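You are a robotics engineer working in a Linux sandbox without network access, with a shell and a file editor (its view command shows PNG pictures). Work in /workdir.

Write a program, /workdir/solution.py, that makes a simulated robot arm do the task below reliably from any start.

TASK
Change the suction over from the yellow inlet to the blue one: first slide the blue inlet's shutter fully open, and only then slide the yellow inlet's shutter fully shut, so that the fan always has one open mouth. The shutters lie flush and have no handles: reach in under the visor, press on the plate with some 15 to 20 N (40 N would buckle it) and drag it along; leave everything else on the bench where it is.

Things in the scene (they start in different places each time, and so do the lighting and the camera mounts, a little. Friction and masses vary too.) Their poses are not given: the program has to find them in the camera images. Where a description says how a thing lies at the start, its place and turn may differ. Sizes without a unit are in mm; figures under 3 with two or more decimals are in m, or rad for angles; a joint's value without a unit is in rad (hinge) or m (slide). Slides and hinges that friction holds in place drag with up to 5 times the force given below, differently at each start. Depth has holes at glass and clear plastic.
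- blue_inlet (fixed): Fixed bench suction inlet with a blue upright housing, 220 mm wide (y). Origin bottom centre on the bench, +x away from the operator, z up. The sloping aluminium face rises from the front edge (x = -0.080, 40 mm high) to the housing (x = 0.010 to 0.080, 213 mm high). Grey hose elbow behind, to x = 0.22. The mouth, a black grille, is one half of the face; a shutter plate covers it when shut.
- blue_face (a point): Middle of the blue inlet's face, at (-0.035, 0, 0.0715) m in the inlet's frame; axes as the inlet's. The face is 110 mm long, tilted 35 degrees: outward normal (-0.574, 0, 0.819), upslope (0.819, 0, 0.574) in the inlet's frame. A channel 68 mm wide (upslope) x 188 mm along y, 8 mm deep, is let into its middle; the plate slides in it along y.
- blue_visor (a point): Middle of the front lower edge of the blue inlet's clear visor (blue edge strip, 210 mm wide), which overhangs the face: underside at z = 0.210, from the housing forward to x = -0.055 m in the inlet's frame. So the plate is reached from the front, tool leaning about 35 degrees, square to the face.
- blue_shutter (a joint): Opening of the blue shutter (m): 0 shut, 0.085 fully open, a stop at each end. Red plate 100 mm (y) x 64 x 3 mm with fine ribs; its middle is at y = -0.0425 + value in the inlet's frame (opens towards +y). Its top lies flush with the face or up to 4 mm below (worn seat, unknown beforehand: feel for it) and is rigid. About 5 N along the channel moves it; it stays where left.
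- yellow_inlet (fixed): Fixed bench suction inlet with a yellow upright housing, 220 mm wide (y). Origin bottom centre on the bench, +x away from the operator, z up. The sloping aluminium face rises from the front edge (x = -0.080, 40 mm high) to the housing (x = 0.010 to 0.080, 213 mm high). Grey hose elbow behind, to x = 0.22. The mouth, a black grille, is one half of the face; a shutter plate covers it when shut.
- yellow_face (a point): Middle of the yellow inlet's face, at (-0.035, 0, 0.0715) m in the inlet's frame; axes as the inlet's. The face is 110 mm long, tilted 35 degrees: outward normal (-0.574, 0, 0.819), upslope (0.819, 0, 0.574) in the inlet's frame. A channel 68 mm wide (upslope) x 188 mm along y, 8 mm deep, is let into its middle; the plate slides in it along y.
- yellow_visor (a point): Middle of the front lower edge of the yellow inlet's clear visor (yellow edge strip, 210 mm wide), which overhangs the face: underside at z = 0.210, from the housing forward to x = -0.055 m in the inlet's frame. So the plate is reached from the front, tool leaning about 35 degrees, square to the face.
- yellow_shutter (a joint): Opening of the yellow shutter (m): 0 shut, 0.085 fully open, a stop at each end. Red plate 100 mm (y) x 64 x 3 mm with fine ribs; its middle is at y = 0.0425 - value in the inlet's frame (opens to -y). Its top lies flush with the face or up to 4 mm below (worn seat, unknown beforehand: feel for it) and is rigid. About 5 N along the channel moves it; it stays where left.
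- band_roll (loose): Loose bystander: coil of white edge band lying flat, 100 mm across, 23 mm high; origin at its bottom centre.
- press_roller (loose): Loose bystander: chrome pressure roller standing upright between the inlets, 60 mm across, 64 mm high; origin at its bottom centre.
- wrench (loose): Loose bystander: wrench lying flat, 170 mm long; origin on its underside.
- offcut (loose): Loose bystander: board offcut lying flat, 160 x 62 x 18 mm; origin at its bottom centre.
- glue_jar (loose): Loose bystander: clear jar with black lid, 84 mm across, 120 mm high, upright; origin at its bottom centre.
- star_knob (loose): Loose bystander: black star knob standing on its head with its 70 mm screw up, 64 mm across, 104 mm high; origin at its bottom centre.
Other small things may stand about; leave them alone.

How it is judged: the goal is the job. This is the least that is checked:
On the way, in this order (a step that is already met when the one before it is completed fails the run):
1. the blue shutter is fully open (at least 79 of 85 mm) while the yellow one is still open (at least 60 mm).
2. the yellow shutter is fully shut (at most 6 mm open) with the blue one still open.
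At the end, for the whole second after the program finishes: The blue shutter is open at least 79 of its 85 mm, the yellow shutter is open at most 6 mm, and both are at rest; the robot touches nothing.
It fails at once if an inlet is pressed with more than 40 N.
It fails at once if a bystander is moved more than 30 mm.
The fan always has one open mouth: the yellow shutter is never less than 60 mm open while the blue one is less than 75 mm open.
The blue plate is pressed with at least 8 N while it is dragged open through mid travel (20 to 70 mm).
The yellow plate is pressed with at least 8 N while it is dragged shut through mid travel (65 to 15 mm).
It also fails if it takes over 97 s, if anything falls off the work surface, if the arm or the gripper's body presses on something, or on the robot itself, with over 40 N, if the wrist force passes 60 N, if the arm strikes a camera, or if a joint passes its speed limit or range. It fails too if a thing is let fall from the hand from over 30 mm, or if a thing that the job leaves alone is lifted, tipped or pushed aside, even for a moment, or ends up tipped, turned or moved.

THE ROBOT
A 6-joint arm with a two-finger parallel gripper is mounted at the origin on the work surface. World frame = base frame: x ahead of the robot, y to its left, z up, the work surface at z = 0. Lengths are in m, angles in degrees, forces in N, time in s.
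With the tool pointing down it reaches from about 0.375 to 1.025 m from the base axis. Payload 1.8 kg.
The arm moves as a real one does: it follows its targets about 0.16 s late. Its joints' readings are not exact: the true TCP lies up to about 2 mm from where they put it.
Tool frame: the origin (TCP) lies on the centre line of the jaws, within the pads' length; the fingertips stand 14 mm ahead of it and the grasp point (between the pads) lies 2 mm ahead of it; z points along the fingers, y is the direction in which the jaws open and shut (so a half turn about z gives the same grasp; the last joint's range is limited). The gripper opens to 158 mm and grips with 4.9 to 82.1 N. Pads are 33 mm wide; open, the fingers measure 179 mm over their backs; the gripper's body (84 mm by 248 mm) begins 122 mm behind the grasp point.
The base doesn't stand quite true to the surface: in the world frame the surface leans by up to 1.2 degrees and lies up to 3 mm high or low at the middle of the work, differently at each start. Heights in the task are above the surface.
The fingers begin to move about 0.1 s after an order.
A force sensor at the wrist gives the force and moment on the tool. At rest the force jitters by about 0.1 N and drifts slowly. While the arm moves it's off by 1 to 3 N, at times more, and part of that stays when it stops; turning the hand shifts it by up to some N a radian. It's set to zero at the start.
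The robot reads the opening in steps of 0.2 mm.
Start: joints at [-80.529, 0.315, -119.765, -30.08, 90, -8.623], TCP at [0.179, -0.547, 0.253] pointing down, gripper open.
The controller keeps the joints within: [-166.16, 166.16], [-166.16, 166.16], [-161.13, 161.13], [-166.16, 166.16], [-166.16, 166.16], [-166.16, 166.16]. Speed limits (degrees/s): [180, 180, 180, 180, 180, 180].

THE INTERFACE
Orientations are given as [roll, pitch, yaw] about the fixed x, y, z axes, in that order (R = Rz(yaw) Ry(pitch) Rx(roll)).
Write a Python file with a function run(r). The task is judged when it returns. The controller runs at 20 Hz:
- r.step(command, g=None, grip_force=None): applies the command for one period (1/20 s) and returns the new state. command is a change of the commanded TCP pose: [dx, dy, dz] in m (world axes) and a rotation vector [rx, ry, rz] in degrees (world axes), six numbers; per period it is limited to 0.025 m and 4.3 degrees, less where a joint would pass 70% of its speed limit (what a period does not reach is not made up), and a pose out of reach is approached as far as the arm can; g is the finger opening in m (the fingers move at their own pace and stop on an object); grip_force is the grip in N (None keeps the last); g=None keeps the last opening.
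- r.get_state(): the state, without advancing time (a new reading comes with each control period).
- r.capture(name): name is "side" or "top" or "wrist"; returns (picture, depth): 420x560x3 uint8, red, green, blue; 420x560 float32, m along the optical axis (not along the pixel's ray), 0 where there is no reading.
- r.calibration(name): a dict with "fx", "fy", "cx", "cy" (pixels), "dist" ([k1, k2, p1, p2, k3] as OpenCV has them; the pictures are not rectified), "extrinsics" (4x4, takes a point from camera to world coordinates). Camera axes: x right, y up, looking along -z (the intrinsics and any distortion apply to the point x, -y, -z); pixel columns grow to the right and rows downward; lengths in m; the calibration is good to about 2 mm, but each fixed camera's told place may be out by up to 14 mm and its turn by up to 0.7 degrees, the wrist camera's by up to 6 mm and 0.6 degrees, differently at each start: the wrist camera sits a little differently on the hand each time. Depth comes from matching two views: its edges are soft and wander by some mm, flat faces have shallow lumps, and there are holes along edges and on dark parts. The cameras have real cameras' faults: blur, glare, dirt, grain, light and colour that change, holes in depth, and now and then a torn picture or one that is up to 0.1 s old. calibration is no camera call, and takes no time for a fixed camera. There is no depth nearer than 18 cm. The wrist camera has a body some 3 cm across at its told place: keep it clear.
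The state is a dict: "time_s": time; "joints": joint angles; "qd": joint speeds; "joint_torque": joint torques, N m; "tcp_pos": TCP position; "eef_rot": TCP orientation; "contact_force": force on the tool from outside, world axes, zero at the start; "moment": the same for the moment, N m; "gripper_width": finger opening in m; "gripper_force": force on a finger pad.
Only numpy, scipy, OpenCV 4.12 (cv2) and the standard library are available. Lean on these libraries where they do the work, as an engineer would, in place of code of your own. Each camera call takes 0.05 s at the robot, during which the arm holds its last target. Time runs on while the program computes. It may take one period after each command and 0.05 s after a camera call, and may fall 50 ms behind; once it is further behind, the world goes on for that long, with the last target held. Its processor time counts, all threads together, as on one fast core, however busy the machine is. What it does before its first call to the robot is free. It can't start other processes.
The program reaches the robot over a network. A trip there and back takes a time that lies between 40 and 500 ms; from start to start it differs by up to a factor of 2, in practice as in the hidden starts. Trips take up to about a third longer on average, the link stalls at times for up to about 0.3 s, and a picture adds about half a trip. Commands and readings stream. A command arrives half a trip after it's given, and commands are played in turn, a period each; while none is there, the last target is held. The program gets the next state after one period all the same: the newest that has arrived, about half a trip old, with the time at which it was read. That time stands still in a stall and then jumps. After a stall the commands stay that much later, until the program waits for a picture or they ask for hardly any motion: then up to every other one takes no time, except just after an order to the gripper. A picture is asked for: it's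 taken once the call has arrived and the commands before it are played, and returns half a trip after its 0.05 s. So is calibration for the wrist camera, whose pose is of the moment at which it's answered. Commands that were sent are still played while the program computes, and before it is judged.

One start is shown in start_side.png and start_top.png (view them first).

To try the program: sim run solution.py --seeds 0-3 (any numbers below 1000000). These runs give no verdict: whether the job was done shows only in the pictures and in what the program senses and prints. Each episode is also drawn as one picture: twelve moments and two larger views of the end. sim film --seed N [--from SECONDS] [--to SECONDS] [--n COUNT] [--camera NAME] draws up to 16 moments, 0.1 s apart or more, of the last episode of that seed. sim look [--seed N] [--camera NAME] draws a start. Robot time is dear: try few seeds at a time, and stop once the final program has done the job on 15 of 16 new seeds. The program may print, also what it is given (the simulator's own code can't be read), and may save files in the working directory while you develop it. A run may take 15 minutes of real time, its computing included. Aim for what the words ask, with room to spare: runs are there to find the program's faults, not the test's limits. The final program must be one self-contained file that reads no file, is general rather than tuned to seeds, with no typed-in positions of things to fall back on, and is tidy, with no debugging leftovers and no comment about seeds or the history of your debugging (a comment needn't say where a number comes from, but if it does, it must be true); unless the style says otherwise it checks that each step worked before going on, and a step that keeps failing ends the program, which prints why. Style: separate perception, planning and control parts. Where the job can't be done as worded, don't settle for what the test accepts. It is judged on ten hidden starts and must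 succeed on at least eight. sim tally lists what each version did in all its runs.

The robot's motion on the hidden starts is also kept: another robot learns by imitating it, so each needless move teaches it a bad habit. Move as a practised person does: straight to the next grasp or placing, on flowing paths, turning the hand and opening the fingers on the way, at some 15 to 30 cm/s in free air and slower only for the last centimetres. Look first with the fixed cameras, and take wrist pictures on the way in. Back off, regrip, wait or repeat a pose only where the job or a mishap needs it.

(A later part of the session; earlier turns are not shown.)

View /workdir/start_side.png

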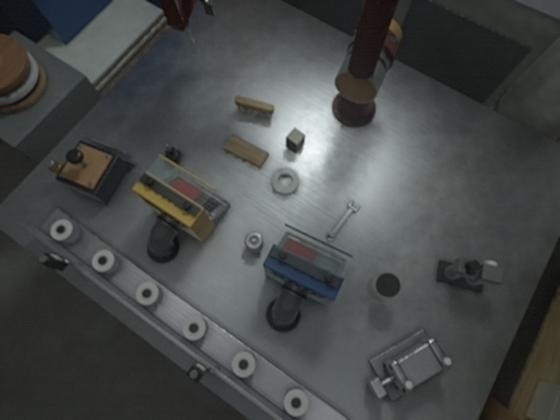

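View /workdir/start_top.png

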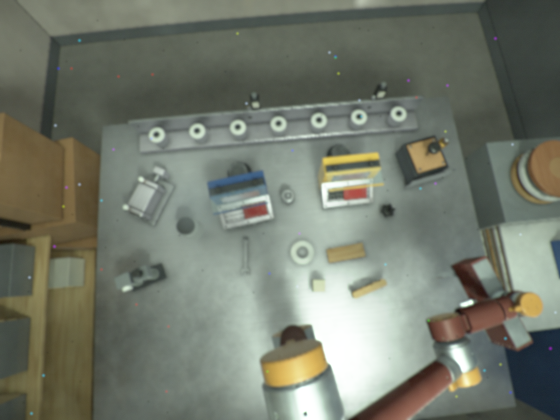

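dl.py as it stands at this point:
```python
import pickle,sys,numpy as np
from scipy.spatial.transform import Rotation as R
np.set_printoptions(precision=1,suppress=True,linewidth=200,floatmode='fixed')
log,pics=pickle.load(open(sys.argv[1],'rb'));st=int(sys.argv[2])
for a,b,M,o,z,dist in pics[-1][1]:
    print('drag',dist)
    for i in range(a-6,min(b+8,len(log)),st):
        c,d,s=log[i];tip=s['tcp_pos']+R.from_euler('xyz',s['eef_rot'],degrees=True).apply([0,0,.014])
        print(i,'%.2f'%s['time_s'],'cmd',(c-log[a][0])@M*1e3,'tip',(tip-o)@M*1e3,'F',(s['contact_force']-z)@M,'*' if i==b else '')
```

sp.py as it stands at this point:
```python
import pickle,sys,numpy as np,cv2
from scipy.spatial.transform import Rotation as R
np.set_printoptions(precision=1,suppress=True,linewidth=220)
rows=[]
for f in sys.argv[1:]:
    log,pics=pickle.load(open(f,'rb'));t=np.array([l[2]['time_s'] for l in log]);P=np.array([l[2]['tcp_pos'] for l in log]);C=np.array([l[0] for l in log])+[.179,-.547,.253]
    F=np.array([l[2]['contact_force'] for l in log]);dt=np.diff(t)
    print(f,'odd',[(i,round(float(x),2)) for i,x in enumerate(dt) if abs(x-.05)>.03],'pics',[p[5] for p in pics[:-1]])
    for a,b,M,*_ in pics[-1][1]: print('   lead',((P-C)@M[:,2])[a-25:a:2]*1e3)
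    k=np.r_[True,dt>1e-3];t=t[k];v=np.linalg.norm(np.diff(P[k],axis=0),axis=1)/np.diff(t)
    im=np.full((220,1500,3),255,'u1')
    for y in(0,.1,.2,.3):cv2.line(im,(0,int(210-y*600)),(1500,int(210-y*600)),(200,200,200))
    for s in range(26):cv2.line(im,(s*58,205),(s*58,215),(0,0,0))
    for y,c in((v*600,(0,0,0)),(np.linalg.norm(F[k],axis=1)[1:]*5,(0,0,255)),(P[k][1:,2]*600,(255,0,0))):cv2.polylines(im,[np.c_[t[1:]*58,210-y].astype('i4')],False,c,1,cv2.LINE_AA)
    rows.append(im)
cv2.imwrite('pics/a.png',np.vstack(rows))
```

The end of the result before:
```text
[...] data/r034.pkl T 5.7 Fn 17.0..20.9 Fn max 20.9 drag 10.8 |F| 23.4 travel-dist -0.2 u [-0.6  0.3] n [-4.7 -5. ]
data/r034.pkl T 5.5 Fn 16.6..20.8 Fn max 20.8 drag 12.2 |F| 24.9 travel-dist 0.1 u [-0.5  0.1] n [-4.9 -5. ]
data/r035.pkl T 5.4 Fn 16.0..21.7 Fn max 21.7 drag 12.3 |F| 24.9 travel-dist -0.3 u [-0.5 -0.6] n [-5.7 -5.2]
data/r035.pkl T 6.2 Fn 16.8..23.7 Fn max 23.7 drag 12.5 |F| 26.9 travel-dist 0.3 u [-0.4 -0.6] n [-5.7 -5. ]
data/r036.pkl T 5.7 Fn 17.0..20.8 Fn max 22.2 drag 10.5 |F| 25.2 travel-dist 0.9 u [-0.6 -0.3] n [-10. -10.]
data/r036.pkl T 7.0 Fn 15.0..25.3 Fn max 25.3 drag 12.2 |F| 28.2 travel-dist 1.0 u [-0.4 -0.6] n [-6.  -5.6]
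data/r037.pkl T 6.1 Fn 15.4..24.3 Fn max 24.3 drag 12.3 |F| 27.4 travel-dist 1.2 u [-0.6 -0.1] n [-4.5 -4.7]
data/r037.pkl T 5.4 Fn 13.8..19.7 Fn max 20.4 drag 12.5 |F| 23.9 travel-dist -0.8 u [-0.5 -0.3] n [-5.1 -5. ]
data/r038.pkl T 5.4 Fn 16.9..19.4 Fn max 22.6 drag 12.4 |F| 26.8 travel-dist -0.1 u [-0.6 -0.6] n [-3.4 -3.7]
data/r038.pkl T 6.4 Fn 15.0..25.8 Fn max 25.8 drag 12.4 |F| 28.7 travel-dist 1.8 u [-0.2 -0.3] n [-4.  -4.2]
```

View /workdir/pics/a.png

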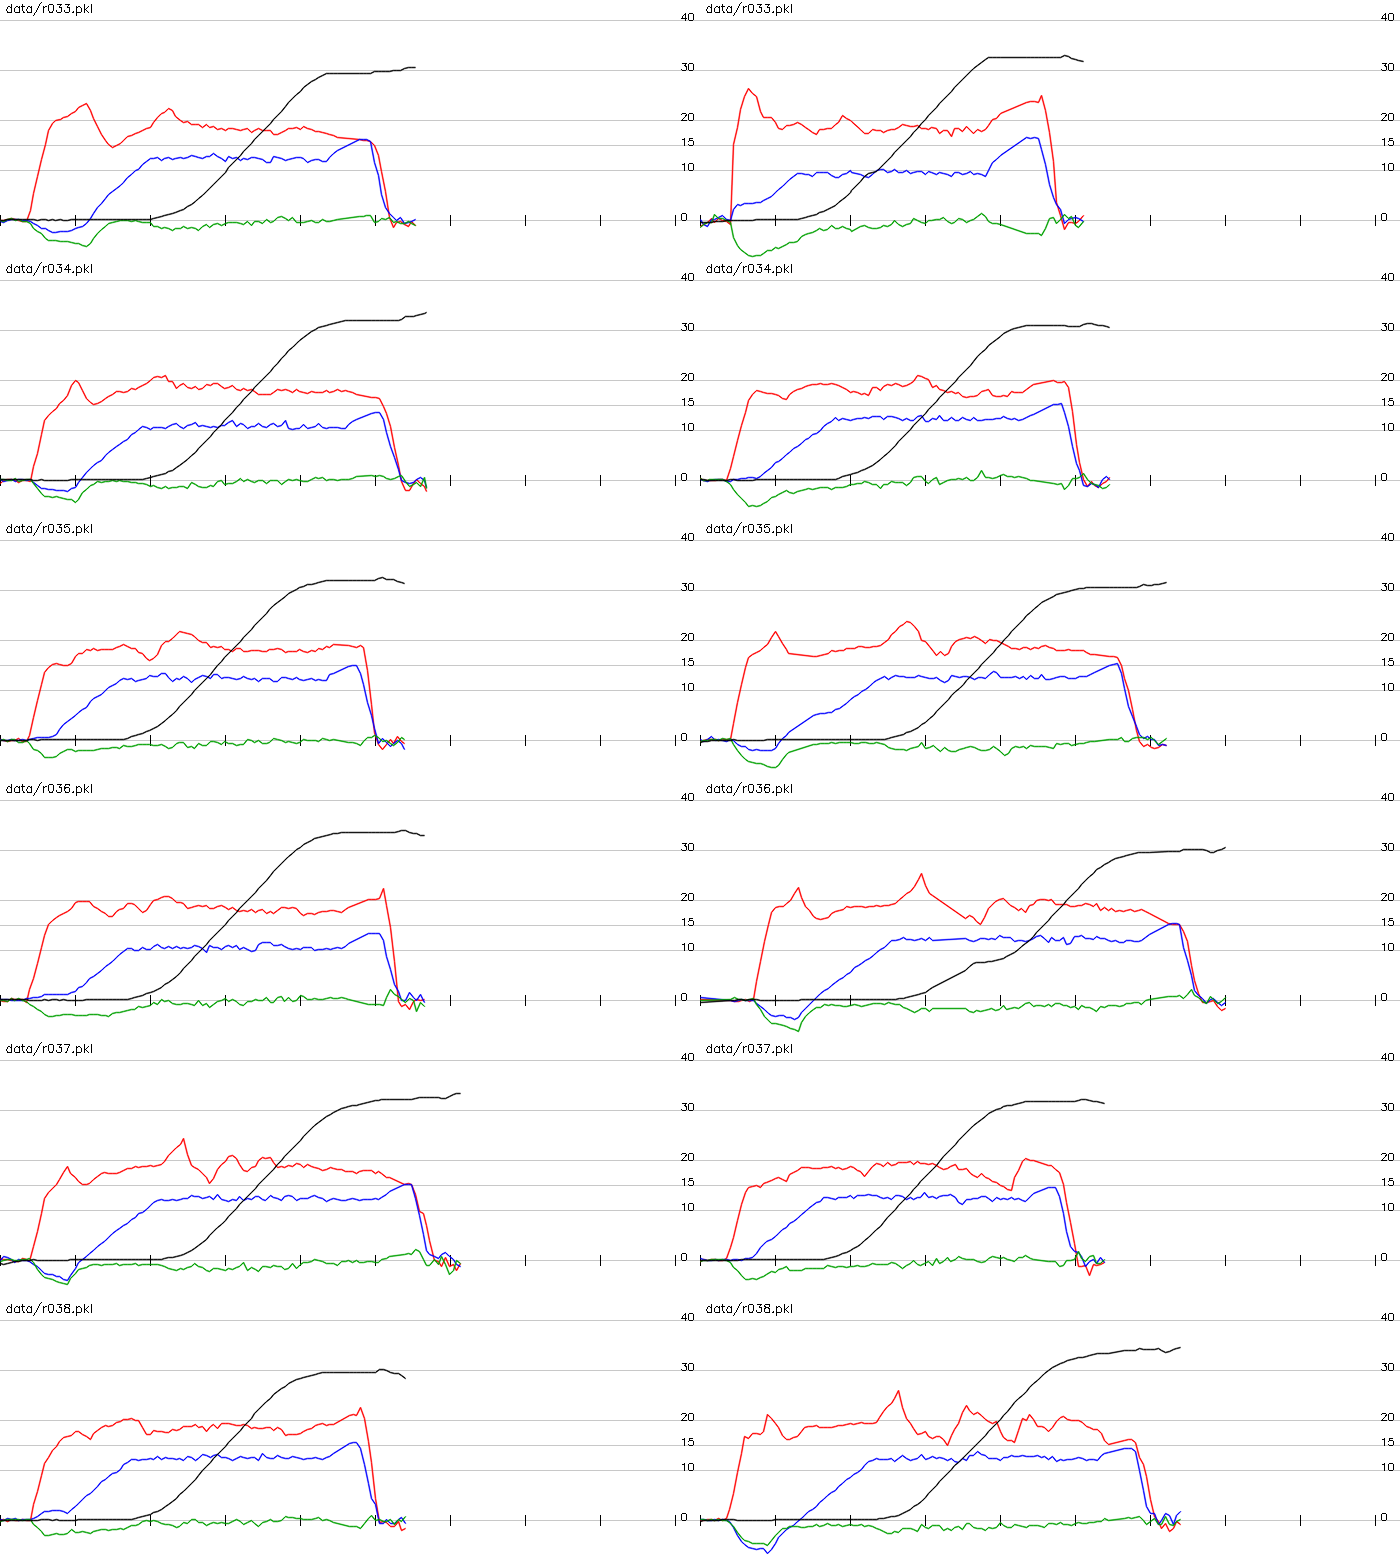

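```bash
cd /workdir; sed -i 's/range(a-6,/range(a-14,/' dl.py; python3 dl.py data/r033.pkl 1 | awk '/drag/{n++} n==2' | sed -n '1,24p;66,96p'; python3 sp.py data/r033.pkl data/r036.pkl | grep odd
```

View /workdir/pics/film_39_5.png

```text
drag 0.08199999999999999
236 13.03 cmd [-0.2 -1.9 39.5] tip [  6.6 -48.5  88.1] F [-1.1 -0.5  1.0] 
237 13.08 cmd [-0.3 -1.9 32.2] tip [  5.5 -48.8  76.9] F [ 1.8  0.6 -0.3] 
238 13.13 cmd [-0.4 -1.9 25.6] tip [  2.5 -49.7  66.3] F [-1.6  1.0 -0.7] 
239 13.18 cmd [-0.5 -1.9 19.7] tip [  0.4 -49.9  56.1] F [-2.5 -0.7 -1.9] 
240 13.23 cmd [-0.6 -2.0 14.5] tip [  0.4 -50.1  47.1] F [-1.5 -0.1 -1.2] 
241 13.28 cmd [-0.7 -2.0 10.1] tip [  0.5 -50.0  38.8] F [-0.9  0.8 -0.8] 
242 13.33 cmd [-0.7 -2.0  6.5] tip [  0.2 -49.8  31.3] F [-0.5  1.4 -0.6] 
243 13.38 cmd [-0.8 -2.0  3.5] tip [  0.0 -49.8  24.4] F [-0.5 -0.1  0.3] 
244 13.43 cmd [-0.8 -2.0  1.3] tip [ -0.1 -49.7  18.4] F [ 1.1 -0.0 -0.6] 
245 13.48 cmd [-0.8 -2.0 -0.1] tip [ -0.3 -49.4  13.2] F [ 0.3 -0.6  0.2] 
246 13.53 cmd [-0.8 -2.0 -0.8] tip [ -0.4 -49.3   8.6] F [ 0.2 -0.9 -0.0] 
247 13.58 cmd [-0.8 -2.0 -0.9] tip [ -0.5 -49.1   4.9] F [-0.0 -0.2 -0.3] 
248 13.63 cmd [-0.8 -2.0 -1.3] tip [ -0.6 -48.8   1.9] F [-0.5  0.0 -0.9] 
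249 13.68 cmd [-0.8 -2.0 -1.6] tip [ -0.6 -48.8   0.3] F [-3.5 -2.1 15.1] 
250 13.73 cmd [0.0 0.0 0.0] tip [ -0.6 -48.7   0.3] F [-5.0 -3.0 18.5] 
251 13.78 cmd [0.2 0.4 0.4] tip [ -0.6 -48.8   0.3] F [-5.8 -2.9 22.2] 
252 13.83 cmd [0.1 0.8 0.7] tip [ -0.6 -48.7   0.3] F [-6.6 -3.3 24.7] 
253 13.88 cmd [-0.0  1.4  0.9] tip [ -0.6 -48.8   0.2] F [-7.2 -3.3 26.2] 
254 13.93 cmd [-0.8  2.0  0.6] tip [ -0.6 -48.7   0.3] F [-7.2 -3.4 25.3] 
255 13.98 cmd [-1.9  2.5  0.0] tip [ -0.6 -48.7   0.3] F [-7.1 -3.4 24.7] 
256 14.03 cmd [-2.9  3.1 -0.5] tip [ -0.6 -48.7   0.3] F [-7.1 -3.6 21.8] 
257 14.08 cmd [-4.0  3.6 -1.1] tip [ -0.6 -48.7   0.3] F [-6.7 -4.0 20.6] 
258 14.13 cmd [-4.8  4.2 -1.4] tip [ -0.6 -48.7   0.3] F [-6.1 -4.2 20.5] 
300 16.23 cmd [-5.3 70.9  1.2] tip [-1.0  1.3  0.7] F [-0.7 -9.0 18.3] 
301 16.28 cmd [-5.3 72.9  1.2] tip [-1.0  3.3  0.7] F [-0.0 -9.6 18.1] 
302 16.32 cmd [-5.3 74.9  1.2] tip [-1.0  5.0  0.7] F [-0.1 -9.5 18.5] 
303 16.38 cmd [-5.3 76.9  1.2] tip [-1.0  7.4  0.7] F [ 0.1 -9.2 18.3] 
304 16.43 cmd [-5.3 78.9  1.2] tip [-1.0  9.4  0.7] F [ 0.0 -9.5 17.4] 
305 16.48 cmd [-5.3 80.7  1.2] tip [-1.0 11.4  0.7] F [ 0.5 -9.2 17.9] 
306 16.53 cmd [-5.3 82.4  1.2] tip [-1.0 13.5  0.7] F [-0.4 -9.2 17.8] 
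307 16.58 cmd [-5.3 83.9  1.2] tip [-1.0 15.5  0.7] F [-0.6 -8.7 16.7] 
308 16.63 cmd [-5.4 85.3  1.2] tip [-1.0 17.5  0.7] F [-0.4 -9.6 18.3] 
309 16.68 cmd [-5.4 86.6  1.2] tip [-1.0 19.5  0.7] F [ 0.4 -9.5 18.2] 
310 16.73 cmd [-5.3 87.8  1.3] tip [-1.0 21.6  0.7] F [ 0.2 -9.1 17.7] 
311 16.78 cmd [-5.3 88.7  1.3] tip [-1.0 23.5  0.7] F [-0.5 -9.2 18.7] 
312 16.83 cmd [-5.3 89.5  1.3] tip [-1.0 25.4  0.7] F [-0.0 -9.8 17.9] 
313 16.88 cmd [-5.3 90.0  1.3] tip [-1.0 27.1  0.7] F [ 0.1 -9.2 17.4] 
314 16.93 cmd [-5.5 90.3  1.1] tip [-1.0 28.7  0.7] F [ 0.7 -9.4 18.0] 
315 16.98 cmd [-5.3 90.7  1.3] tip [-1.1 30.2  0.7] F [ 1.3 -9.1 17.6] 
316 17.03 cmd [-5.3 91.1  1.3] tip [-1.1 31.5  0.7] F [ 0.8 -8.8 18.2] 
317 17.08 cmd [-5.2 91.5  1.3] tip [-1.0 32.4  0.7] F [-0.3 -9.8 18.8] 
318 17.13 cmd [-5.2 92.0  1.4] tip [-1.0 32.4  0.7] F [ -0.8 -11.5  20.1] 
319 17.18 cmd [-5.1 92.4  1.5] tip [-1.0 32.4  0.7] F [ -0.8 -12.2  20.2] 
320 17.23 cmd [-5.1 92.9  1.5] tip [-1.0 32.4  0.7] F [ -0.9 -12.9  21.3] 
321 17.59 cmd [-6.8 84.4  0.5] tip [-1.0 32.5  0.8] F [ -2.6 -16.4  23.6] *
322 17.64 cmd [-5.7 80.4  0.8] tip [-1.0 32.5  0.8] F [ -2.6 -16.4  23.7] 
323 17.69 cmd [-3.4 77.5  2.2] tip [-1.0 32.5  0.8] F [ -2.7 -16.4  23.7] 
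324 17.74 cmd [-4.4 75.4  1.4] tip [-1.0 32.5  0.8] F [ -2.7 -16.4  23.6] 
325 17.79 cmd [-2.1 77.3  3.0] tip [-1.0 32.5  0.7] F [ -3.0 -14.0  24.8] 
326 17.84 cmd [-1.9 77.6  2.8] tip [-1.0 32.4  0.7] F [ -1.7 -11.1  22.0] 
327 17.89 cmd [-1.8 77.9  4.0] tip [-1.0 32.3  0.6] F [ 0.4 -7.2 17.5] 
328 17.94 cmd [-1.6 78.3  6.6] tip [-1.0 32.3  0.7] F [ 0.4 -4.4 11.7] 
data/r033.pkl odd [(44, 0.27), (58, 0.0), (59, 0.1), (175, 0.29), (222, 0.26), (281, 0.0), (282, 0.12), (320, 0.36)] pics [0, 0, 45, 176, 223, 321]
data/r036.pkl odd [(66, 0.26), (221, 0.26), (282, 0.26), (318, 0.0), (319, 0.0), (320, 0.41), (375, 0.0), (376, 0.0), (377, 0.44), (427, 0.26)] pics [0, 0, 67, 222, 283, 428]
```

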